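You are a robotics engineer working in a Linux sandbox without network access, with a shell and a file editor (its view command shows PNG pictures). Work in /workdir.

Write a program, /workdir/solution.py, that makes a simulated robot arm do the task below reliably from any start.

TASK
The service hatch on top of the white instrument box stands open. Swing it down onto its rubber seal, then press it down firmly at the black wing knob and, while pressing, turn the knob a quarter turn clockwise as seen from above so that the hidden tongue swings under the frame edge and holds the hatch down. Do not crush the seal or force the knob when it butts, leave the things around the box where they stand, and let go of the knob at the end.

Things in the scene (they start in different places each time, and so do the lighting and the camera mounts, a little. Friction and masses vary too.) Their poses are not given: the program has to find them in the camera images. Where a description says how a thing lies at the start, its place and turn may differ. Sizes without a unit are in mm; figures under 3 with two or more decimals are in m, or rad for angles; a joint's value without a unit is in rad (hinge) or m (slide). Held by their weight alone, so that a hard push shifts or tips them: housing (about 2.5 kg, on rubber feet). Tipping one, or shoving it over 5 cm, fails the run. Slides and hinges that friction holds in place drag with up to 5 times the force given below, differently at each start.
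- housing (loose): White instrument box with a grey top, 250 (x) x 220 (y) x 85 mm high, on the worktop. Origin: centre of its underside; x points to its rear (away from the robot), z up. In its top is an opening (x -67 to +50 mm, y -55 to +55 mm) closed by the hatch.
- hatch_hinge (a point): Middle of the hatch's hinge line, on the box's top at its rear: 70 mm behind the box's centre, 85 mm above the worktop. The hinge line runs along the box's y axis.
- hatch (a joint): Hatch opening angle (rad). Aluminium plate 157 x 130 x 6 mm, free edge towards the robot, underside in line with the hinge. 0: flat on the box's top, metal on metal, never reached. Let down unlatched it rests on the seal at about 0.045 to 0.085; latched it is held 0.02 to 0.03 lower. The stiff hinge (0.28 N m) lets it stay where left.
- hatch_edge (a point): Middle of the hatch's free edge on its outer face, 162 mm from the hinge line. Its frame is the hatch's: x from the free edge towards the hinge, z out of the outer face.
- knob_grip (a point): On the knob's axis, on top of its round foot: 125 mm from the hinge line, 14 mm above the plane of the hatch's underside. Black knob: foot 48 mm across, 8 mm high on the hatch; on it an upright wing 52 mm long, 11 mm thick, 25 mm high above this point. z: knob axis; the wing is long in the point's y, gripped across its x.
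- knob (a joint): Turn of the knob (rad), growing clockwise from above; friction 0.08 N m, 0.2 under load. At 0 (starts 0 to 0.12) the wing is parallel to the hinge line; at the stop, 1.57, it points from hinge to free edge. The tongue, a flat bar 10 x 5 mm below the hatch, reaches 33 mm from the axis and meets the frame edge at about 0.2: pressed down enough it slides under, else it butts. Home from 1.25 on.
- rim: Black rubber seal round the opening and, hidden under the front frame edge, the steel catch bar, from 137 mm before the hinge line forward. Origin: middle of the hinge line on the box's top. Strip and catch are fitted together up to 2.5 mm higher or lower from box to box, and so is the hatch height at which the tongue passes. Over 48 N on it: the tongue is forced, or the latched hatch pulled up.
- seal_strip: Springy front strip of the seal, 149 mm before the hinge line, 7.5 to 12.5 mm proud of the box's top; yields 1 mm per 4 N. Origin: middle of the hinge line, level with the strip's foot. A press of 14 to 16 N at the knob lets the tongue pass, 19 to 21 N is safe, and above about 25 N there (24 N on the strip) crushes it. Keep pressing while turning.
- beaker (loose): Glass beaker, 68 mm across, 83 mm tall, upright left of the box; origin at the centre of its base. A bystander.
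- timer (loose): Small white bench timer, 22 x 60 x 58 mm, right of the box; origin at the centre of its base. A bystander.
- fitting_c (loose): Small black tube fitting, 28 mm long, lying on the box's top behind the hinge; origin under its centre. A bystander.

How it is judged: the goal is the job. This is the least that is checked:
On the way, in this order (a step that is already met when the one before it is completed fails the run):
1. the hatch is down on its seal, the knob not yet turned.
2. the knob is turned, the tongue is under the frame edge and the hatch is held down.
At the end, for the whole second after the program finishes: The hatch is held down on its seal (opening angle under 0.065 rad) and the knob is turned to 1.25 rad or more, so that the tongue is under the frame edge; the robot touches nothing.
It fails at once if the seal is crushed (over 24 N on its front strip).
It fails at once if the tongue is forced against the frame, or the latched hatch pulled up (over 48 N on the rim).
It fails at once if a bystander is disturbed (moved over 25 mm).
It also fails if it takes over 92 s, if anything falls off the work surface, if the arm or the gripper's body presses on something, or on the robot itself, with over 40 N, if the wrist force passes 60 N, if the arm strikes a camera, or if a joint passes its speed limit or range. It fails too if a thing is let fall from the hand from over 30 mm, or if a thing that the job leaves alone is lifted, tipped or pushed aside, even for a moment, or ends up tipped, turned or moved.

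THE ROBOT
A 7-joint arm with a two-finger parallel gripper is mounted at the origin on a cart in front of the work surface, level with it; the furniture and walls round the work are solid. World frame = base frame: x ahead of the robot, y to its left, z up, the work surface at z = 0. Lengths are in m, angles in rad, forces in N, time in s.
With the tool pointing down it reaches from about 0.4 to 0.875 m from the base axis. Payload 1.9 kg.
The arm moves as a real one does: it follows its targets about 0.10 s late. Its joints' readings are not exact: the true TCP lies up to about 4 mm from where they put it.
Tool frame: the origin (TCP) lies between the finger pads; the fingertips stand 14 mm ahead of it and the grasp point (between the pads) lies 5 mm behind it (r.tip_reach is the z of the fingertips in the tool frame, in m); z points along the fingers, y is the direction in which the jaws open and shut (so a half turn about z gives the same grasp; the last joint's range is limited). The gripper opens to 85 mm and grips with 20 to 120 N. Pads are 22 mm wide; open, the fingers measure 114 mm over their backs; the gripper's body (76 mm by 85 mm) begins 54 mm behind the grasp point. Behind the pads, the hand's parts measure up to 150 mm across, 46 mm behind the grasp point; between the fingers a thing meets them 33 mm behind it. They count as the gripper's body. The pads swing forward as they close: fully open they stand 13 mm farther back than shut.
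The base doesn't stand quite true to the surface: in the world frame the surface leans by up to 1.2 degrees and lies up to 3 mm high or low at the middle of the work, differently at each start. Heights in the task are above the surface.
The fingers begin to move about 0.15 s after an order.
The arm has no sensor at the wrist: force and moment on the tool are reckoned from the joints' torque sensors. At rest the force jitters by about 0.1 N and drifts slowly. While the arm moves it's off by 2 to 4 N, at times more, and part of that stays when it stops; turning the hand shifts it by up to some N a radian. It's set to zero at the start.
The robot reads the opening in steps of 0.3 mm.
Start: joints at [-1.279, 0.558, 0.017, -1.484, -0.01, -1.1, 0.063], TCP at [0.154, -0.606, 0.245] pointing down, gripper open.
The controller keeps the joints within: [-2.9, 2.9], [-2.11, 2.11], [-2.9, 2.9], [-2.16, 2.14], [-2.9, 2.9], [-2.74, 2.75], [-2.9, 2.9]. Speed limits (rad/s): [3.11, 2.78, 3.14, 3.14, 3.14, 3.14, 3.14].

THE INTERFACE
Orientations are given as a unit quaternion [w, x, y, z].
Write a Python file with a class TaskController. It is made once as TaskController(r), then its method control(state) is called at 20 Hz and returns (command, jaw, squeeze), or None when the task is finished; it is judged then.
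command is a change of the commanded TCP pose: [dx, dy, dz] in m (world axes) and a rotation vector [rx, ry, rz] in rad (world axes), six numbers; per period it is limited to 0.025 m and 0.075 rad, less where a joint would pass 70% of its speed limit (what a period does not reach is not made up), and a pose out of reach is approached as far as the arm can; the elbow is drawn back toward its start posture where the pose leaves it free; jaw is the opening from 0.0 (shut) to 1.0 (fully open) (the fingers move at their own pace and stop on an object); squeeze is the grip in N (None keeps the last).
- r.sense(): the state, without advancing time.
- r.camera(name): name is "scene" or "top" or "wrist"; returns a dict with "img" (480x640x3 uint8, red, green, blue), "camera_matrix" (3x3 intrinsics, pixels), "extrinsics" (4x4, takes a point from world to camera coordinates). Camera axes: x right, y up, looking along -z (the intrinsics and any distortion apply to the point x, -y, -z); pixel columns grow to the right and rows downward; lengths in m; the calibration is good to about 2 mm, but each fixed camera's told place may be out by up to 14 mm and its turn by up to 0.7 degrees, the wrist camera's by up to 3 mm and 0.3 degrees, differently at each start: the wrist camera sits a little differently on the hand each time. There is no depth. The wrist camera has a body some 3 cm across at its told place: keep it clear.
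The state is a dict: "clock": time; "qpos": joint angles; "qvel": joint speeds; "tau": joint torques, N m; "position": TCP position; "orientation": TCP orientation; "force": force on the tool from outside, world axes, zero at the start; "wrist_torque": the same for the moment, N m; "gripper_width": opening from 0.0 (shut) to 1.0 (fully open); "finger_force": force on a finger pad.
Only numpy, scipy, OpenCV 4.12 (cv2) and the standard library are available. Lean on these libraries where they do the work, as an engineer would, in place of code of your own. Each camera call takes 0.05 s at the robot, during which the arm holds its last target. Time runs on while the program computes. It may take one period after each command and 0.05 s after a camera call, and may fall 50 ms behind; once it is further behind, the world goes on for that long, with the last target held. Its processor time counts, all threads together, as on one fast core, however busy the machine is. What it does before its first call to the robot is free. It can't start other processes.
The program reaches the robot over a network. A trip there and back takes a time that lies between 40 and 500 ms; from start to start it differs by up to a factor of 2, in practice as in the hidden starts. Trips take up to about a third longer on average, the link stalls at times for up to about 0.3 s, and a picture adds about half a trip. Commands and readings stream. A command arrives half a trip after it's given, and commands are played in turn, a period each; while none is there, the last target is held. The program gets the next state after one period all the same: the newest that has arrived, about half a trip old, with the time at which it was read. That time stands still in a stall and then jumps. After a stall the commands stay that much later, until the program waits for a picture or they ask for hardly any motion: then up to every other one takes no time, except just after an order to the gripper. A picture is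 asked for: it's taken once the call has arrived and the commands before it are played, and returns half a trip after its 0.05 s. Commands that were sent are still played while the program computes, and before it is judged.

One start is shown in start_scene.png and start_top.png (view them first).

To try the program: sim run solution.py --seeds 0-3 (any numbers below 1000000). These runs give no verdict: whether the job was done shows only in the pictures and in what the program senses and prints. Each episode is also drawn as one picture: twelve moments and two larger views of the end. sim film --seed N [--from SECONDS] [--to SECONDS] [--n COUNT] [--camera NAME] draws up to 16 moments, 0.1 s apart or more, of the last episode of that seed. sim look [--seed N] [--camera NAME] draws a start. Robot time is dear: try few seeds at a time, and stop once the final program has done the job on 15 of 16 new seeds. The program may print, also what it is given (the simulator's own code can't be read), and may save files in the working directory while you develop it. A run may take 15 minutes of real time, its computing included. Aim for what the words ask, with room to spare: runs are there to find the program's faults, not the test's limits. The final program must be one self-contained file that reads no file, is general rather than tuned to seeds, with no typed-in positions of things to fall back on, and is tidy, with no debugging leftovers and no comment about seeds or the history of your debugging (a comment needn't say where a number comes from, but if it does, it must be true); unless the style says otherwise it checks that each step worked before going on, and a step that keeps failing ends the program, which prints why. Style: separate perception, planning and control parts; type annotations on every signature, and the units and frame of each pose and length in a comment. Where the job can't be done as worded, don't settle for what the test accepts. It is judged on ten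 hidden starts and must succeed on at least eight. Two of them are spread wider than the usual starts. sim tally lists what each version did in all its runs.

View /workdir/start_scene.png

View /workdir/start_top.png

```bash
cd /workdir; ls -la; sim --help; sim run --help; sim look --help; sim film --help; nproc; python3 -c "import cv2,scipy,numpy;print(cv2.__version__,scipy.__version__,numpy.__version__)"
```

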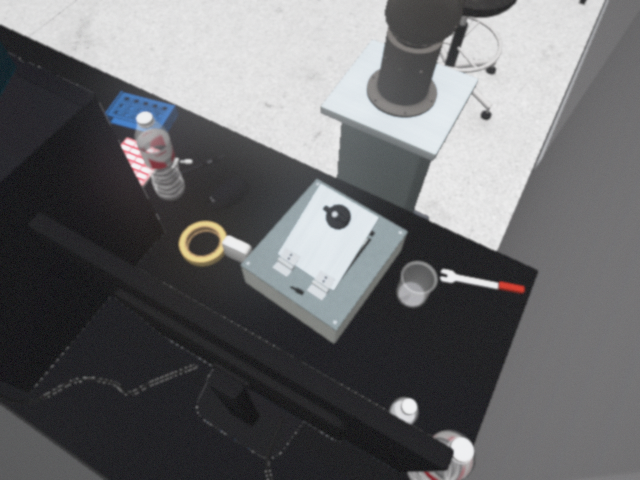

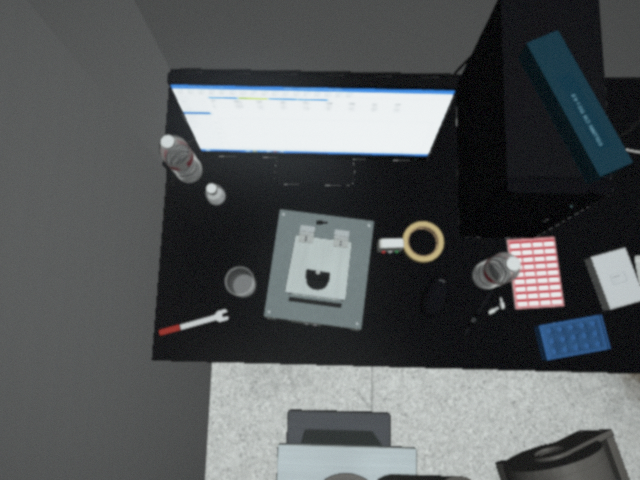

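```text
total 932
drwxr-xr-x  3 agent agent   4096 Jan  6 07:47 .
drwxr-xr-x 23 root  root    4096 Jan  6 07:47 ..
drwxr-xr-x  2 agent agent   4096 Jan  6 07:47 pics
-rw-r--r--  1 agent agent 460518 Jan  1  1970 start_scene.png
-rw-r--r--  1 agent agent 476284 Jan  1  1970 start_top.png
usage: sim [-h] {run,look,film,tally} ...

positional arguments:
  {run,look,film,tally}

options:
  -h, --help            show this help message and exit
usage: sim run [-h] [--seeds SEEDS] [--film] program

positional arguments:
  program

options:
  -h, --help     show this help message and exit
  --seeds SEEDS
  --film
usage: sim look [-h] [--seed SEED] [--camera CAMERA]

options:
  -h, --help       show this help message and exit
  --seed SEED
  --camera CAMERA
usage: sim film [-h] [--seed SEED] [--from START] [--to STOP] [--n N]
                [--camera CAMERA]

options:
  -h, --help       show this help message and exit
  --seed SEED
  --from START
  --to STOP
  --n N
  --camera CAMERA
4
4.12.0 1.16.1 2.3.5
```

```bash
cd /workdir; for s in 0 1 2 3; do sim look --seed $s; done; sim look --seed 0 --camera wrist; ls -la pics; sim tally
```

```text
picture: /workdir/pics/look_1.png
picture: /workdir/pics/look_2.png
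picture: /workdir/pics/look_3.png
picture: /workdir/pics/look_4.png
picture: /workdir/pics/look_5.png
total 2208
drwxr-xr-x 2 agent agent   4096 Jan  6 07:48 .
drwxr-xr-x 3 agent agent   4096 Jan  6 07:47 ..
-rw-r--r-- 1 agent agent 444614 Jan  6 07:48 look_1.png
-rw-r--r-- 1 agent agent 464072 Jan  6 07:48 look_2.png
-rw-r--r-- 1 agent agent 469127 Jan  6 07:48 look_3.png
-rw-r--r-- 1 agent agent 457305 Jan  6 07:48 look_4.png
-rw-r--r-- 1 agent agent 409588 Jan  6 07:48 look_5.png
no runs yet
```

```bash
cd /workdir; python3 -c "
import cv2,numpy as np
I=[cv2.imread(f'pics/look_{i}.png') for i in range(1,6)]
print([i.shape for i in I])
cv2.imwrite('/tmp/m.png',np.vstack([np.hstack(I[:2]),np.hstack(I[2:4])]))"
```

View /tmp/m.png

View /workdir/pics/look_5.png

```text
[(480, 640, 3), (480, 640, 3), (480, 640, 3), (480, 640, 3), (480, 640, 3)]
```

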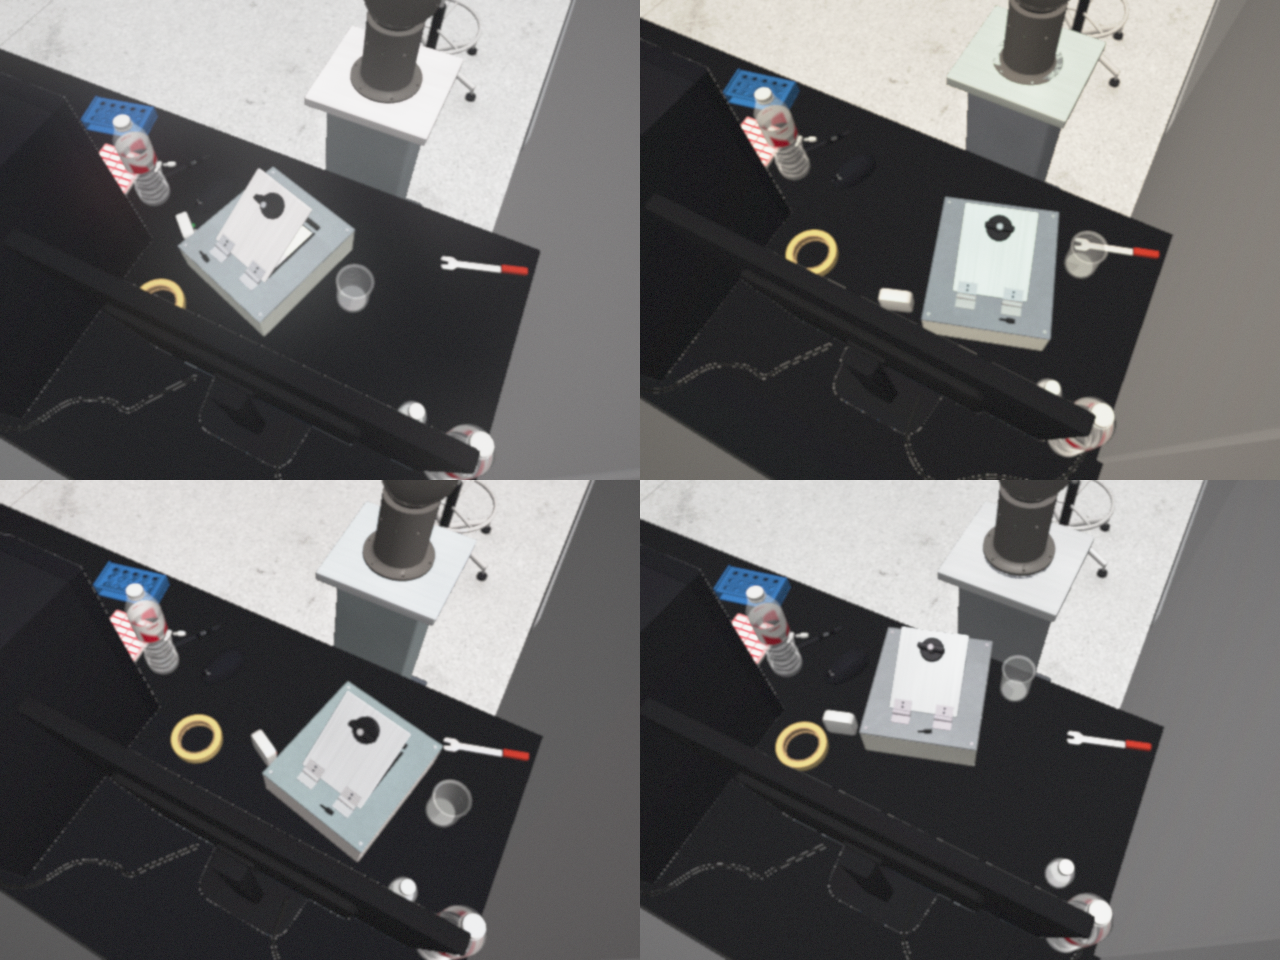

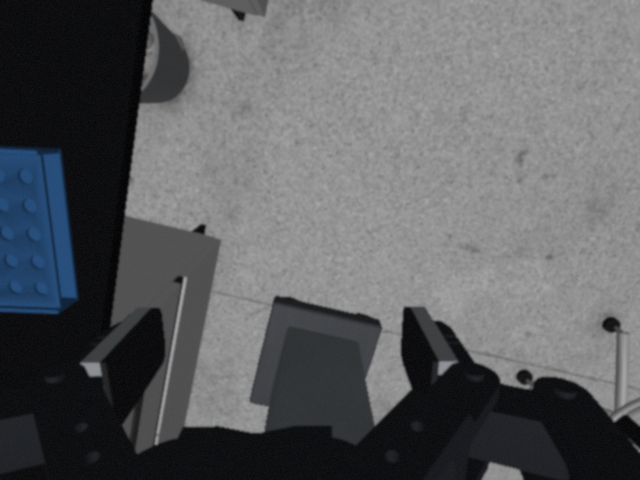

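```bash
cd /workdir; mkdir -p dev data; cat > dev/probe0.py <<'E'
import numpy as np, pickle, time, os
np.set_printoptions(precision=4,suppress=True)
class TaskController:
    def __init__(s,r):
        s.r=r; s.n=0
        print([a for a in dir(r) if not a.startswith('_')], r.tip_reach)
        st=r.sense(); print(st)
        d={'st':st}
        for c in ['scene','top','wrist']:
            d[c]=r.camera(c); print(c,{k:v for k,v in d[c].items() if k!='img'}, r.sense()['clock'])
            print(np.linalg.inv(d[c]['extrinsics']))
        k=len([f for f in os.listdir('/workdir/data') if f.startswith('p0_')])
        pickle.dump(d,open(f'/workdir/data/p0_{k}.pkl','wb'))
    def control(s,st):
        s.n+=1; print(st['clock'],st['force'])
        if s.n>4: return None
        return np.zeros(6),1.0,None
E
sim run dev/probe0.py --seeds 0; ls data pics
```

```bash
cd /workdir; for s in 0 1 2 3 4 5; do sim look --seed $s --camera top; done
```

```text
seed 0: ran (2.38 s)
  peaks (forces smoothed over 0.04 s; joint_speed as a share of its limit): {'wrist_N': 0.1, 'joint_speed': 0.0}
  printed:
    ['PlanningError', 'camera', 'sense', 'tip_reach'] 0.014
    {'clock': 0.0, 'qpos': array([-1.2788,  0.5589,  0.0174, -1.4848, -0.0102, -1.0996,  0.0626]), 'qvel': array([-0.0014, -0.0006, -0.0008,  0.    ,  0.0008,  0.002 ,  0.0001]), 'tau': array([ -0.2926, -77.2576,  -2.4122,  15.0614,  -0.7306,   0.0244,
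             0.0421]), 'position': array([ 0.1539, -0.6054,  0.2444]), 'orientation': array([-0.0005,  0.7894, -0.6139, -0.0006]), 'force': array([0., 0., 0.]), 'wrist_torque': array([-0.002 , -0.0013, -0.003 ]), 'finger_force': 0.0, 'gripper_width': 1.000878220140515}
    scene {'camera_matrix': array([[480.0392,   0.    , 311.8791],
           [  0.    , 480.0392, 238.7141],
           [  0.    ,   0.    ,   1.    ]]), 'extrinsics': array([[-0.4244,  0.9054,  0.0092,  0.178 ],
           [-0.7913, -0.3757,  0.4824,  0.4006],
           [ 0.4402,  0.1975,  0.8759, -1.2318],
           [ 0.    ,  0.    ,  0.    ,  1.    ]])} 0.2
    [[-0.4244 -0.7913  0.4402  0.9348]
     [ 0.9054 -0.3757  0.1975  0.2326]
     [ 0.0092  0.4824  0.8759  0.884 ]
     [ 0.      0.      0.      1.    ]]
    top {'camera_matrix': array([[590.8261,   0.    , 317.5959],
           [  0.    , 590.8261, 243.3649],
           [  0.    ,   0.    ,   1.    ]]), 'extrinsics': array([[-0.0031, -1.    , -0.0093,  0.0958],
           [ 0.9819, -0.0048,  0.1895, -0.6148],
           [-0.1896, -0.0086,  0.9818, -1.336 ],
           [ 0.    ,  0.    ,  0.    ,  1.    ]])} 0.4583
    [[-0.0031  0.9819 -0.1896  0.3507]
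     [-1.     -0.0048 -0.0086  0.0814]
     [-0.0093  0.1895  0.9818  1.4291]
     [ 0.      0.      0.      1.    ]]
    wrist {'camera_matrix': array([[395.7411,   0.    , 319.0164],
           [  0.    , 395.7411, 239.0719],
           [  0.    ,   0.    ,   1.    ]]), 'extrinsics': array([[-0.9692, -0.2464,  0.0003, -0.0149],
           [ 0.2372, -0.9334, -0.2692, -0.5677],
           [ 0.0666, -0.2608,  0.9631, -0.5474],
           [ 0.    ,  0.    ,  0.    ,  1.    ]])} 0.725
    [[-0.9692  0.2372  0.0666  0.1567]
     [-0.2464 -0.9334 -0.2608 -0.6763]
     [ 0.0003 -0.2692  0.9631  0.3744]
     [ 0.      0.      0.      1.    ]]
    0.725 [-0.2666 -0.3821 -0.0951]
    0.775 [-0.304  -0.3772 -0.1026]
    0.8083 [-0.2303 -0.4193 -0.0065]
    0.8667 [-0.2617 -0.3575 -0.1211]
    0.9083 [-0.2298 -0.3771 -0.024 ]
seed 0 drawn, picture: /workdir/pics/film_1_0.png
1 run
data:
p0_0.pkl

pics:
film_1_0.png
look_1.png
look_2.png
look_3.png
look_4.png
look_5.png
```

```text
picture: /workdir/pics/look_6.png
picture: /workdir/pics/look_7.png
picture: /workdir/pics/look_8.png
picture: /workdir/pics/look_9.png
picture: /workdir/pics/look_10.png
picture: /workdir/pics/look_11.png
```

```bash
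cd /workdir; python3 -c "
import cv2,numpy as np
I=[cv2.imread(f'pics/look_{i}.png') for i in range(6,12)]
cv2.imwrite('/tmp/m.png',np.vstack([np.hstack(I[:3]),np.hstack(I[3:6])]))"
```

View /tmp/m.png

View /workdir/pics/film_1_0.png

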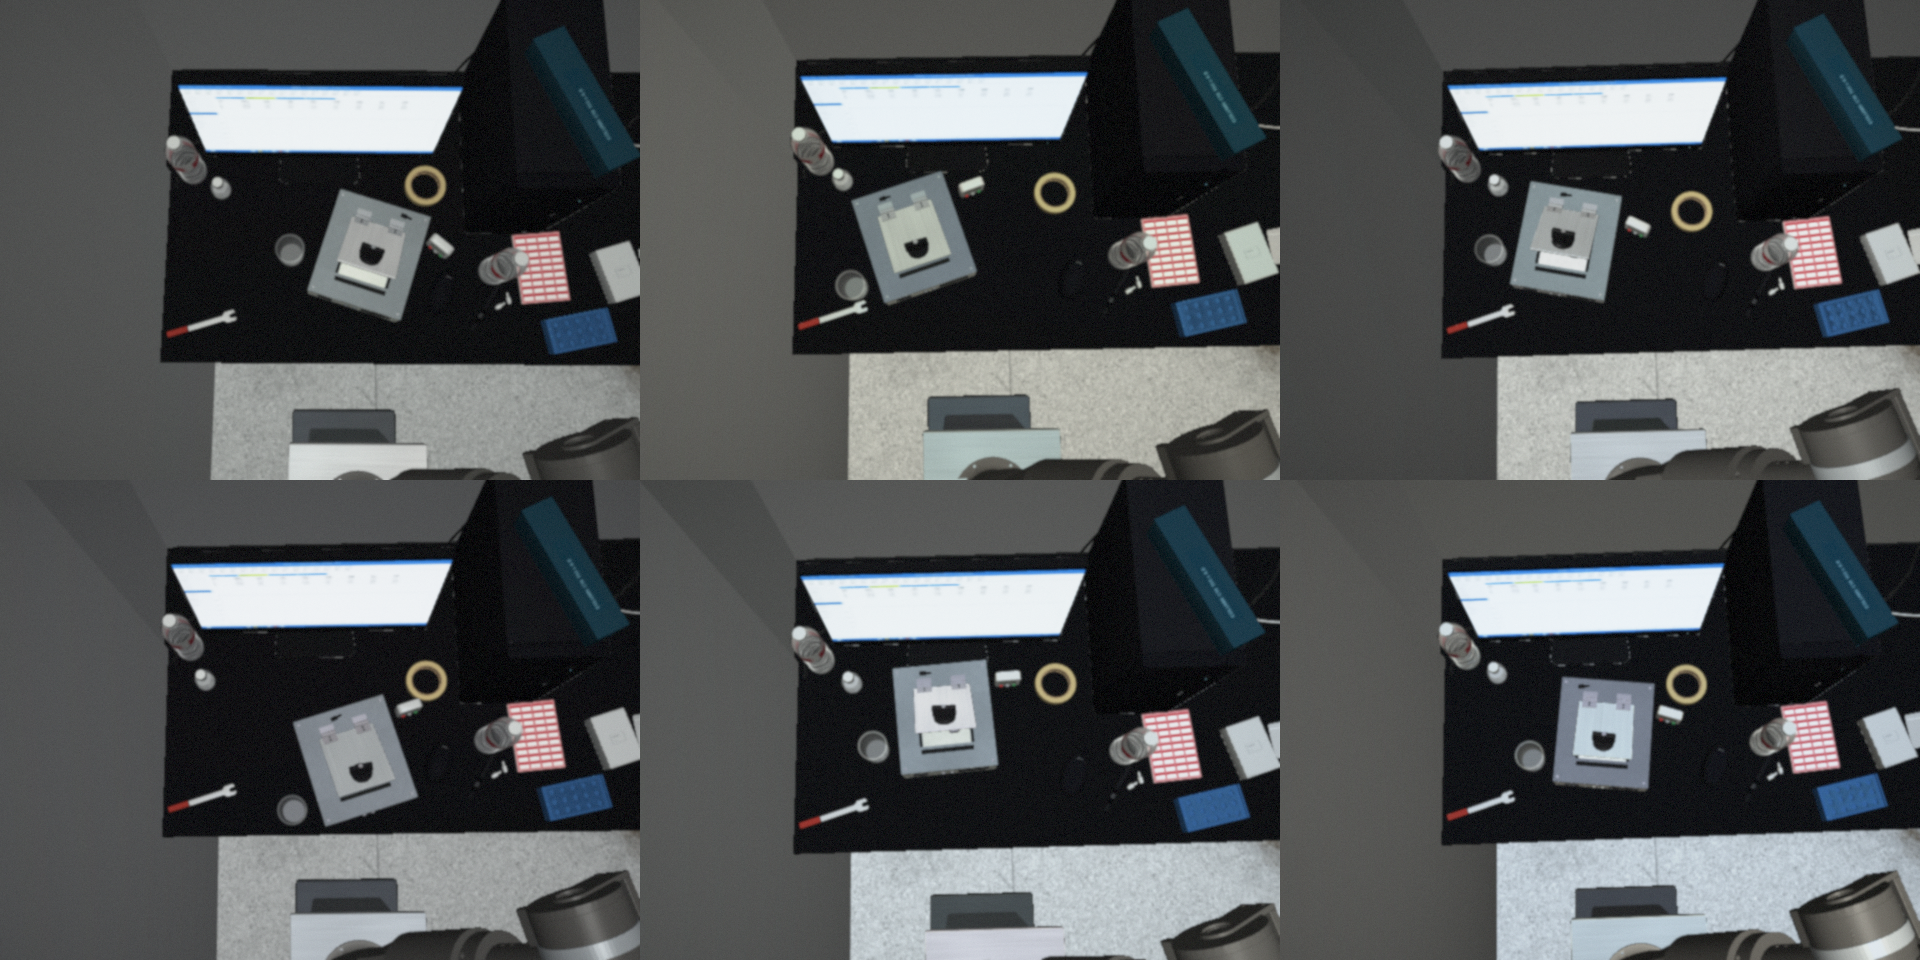

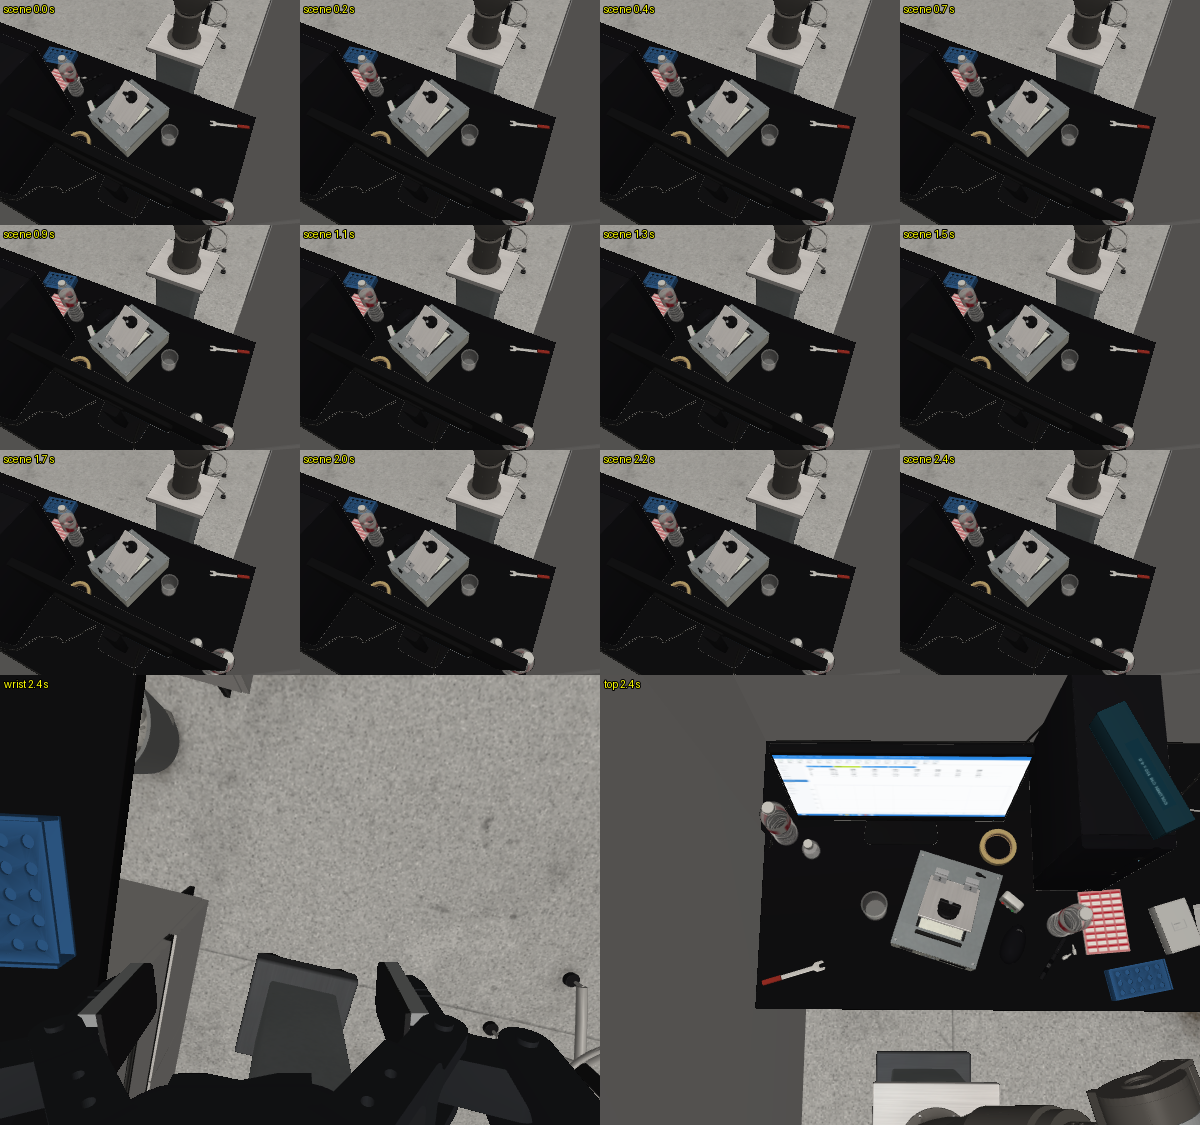

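```bash
cd /workdir; cat > dev/t0.py <<'E'
import pickle,numpy as np,cv2,time
np.set_printoptions(precision=3,suppress=True)
d=pickle.load(open('data/p0_0.pkl','rb'))
F=np.diag([1,-1,-1,1.])
def P(c): return d[c]['camera_matrix']@(F@d[c]['extrinsics'])[:3]
def tri(a,b):
    X=cv2.triangulatePoints(P('scene'),P('top'),np.array(a,float),np.array(b,float)); return (X[:3]/X[3]).ravel()
def onz(c,uv,z):
    p=P(c); H=np.c_[p[:,0],p[:,1],p[:,2]*z+p[:,3]]; x=np.linalg.solve(H,[*uv,1]); return x[:2]/x[2]
print('bottle cap',tri((122,122),(521,260)))
print('bottle2 cap',tri((482,442),(174,143)))
print('monitor top r',tri((12,238),(462,86)),'l',tri((476,462),(178,84)))
print('tower',tri((66,96),(510,188)), onz('top',(462,233),0))
print('desk front',onz('top',(300,362),0))
def find(img,p):
    res=.004; x0,y0=.2,-.5
    H=np.c_[p[:,0],p[:,1],p[:,2]*.085+p[:,3]]@np.array([[res,0,x0],[0,res,y0],[0,0,1]])
    g=cv2.warpPerspective(cv2.cvtColor(img,cv2.COLOR_BGR2GRAY),H,(200,275),flags=cv2.WARP_INVERSE_MAP|cv2.INTER_LINEAR)
    t,_=cv2.threshold(g,0,255,cv2.THRESH_OTSU)
    m=(g>55).astype(np.float32)
    best=[]
    u,v=np.meshgrid(*[np.arange(-50,51)*res]*2)
    for yaw in np.radians(np.arange(-60,61,3)):
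        c,s=np.cos(yaw),np.sin(yaw)
        dd=np.maximum(abs(c*u+s*v)-.125,abs(-s*u+c*v)-.11)
        i=(dd<0)&(dd>-.03); o=(dd>0)&(dd<.025)
        sc=cv2.filter2D(m,-1,(i/i.sum()-o/o.sum()).astype(np.float32))
        _,mx,_,l=cv2.minMaxLoc(sc); best.append((mx,x0+l[0]*res,y0+l[1]*res,np.degrees(yaw)))
    return np.array(max(best)),t
for i in range(6,12):
    t=time.time();print(find(cv2.imread(f'pics/look_{i}.png'),P('top')),time.time()-t)
E
python3 dev/t0.py
```

```text
bottle cap [ 0.542 -0.32   0.238]
bottle2 cap [0.789 0.391 0.267]
monitor top r [ 0.841 -0.176  0.413] l [0.844 0.349 0.423]
tower [ 0.645 -0.252  0.42 ] [ 0.651 -0.262]
desk front [0.34  0.137]
(array([  0.847,   0.584,  -0.024, -18.   ]), 108.0) 0.17771291732788086
(array([ 0.824,  0.628,  0.196, 21.   ]), 112.0) 0.16831493377685547
(array([ 0.891,  0.62 ,  0.164, -9.   ]), 114.0) 0.14966249465942383
(array([ 0.903,  0.528,  0.008, 18.   ]), 108.0) 0.16017508506774902
(array([0.832, 0.628, 0.124, 6.   ]), 118.0) 0.15667176246643066
(array([ 0.891,  0.588,  0.08 , -3.   ]), 118.0) 0.1588754653930664
```

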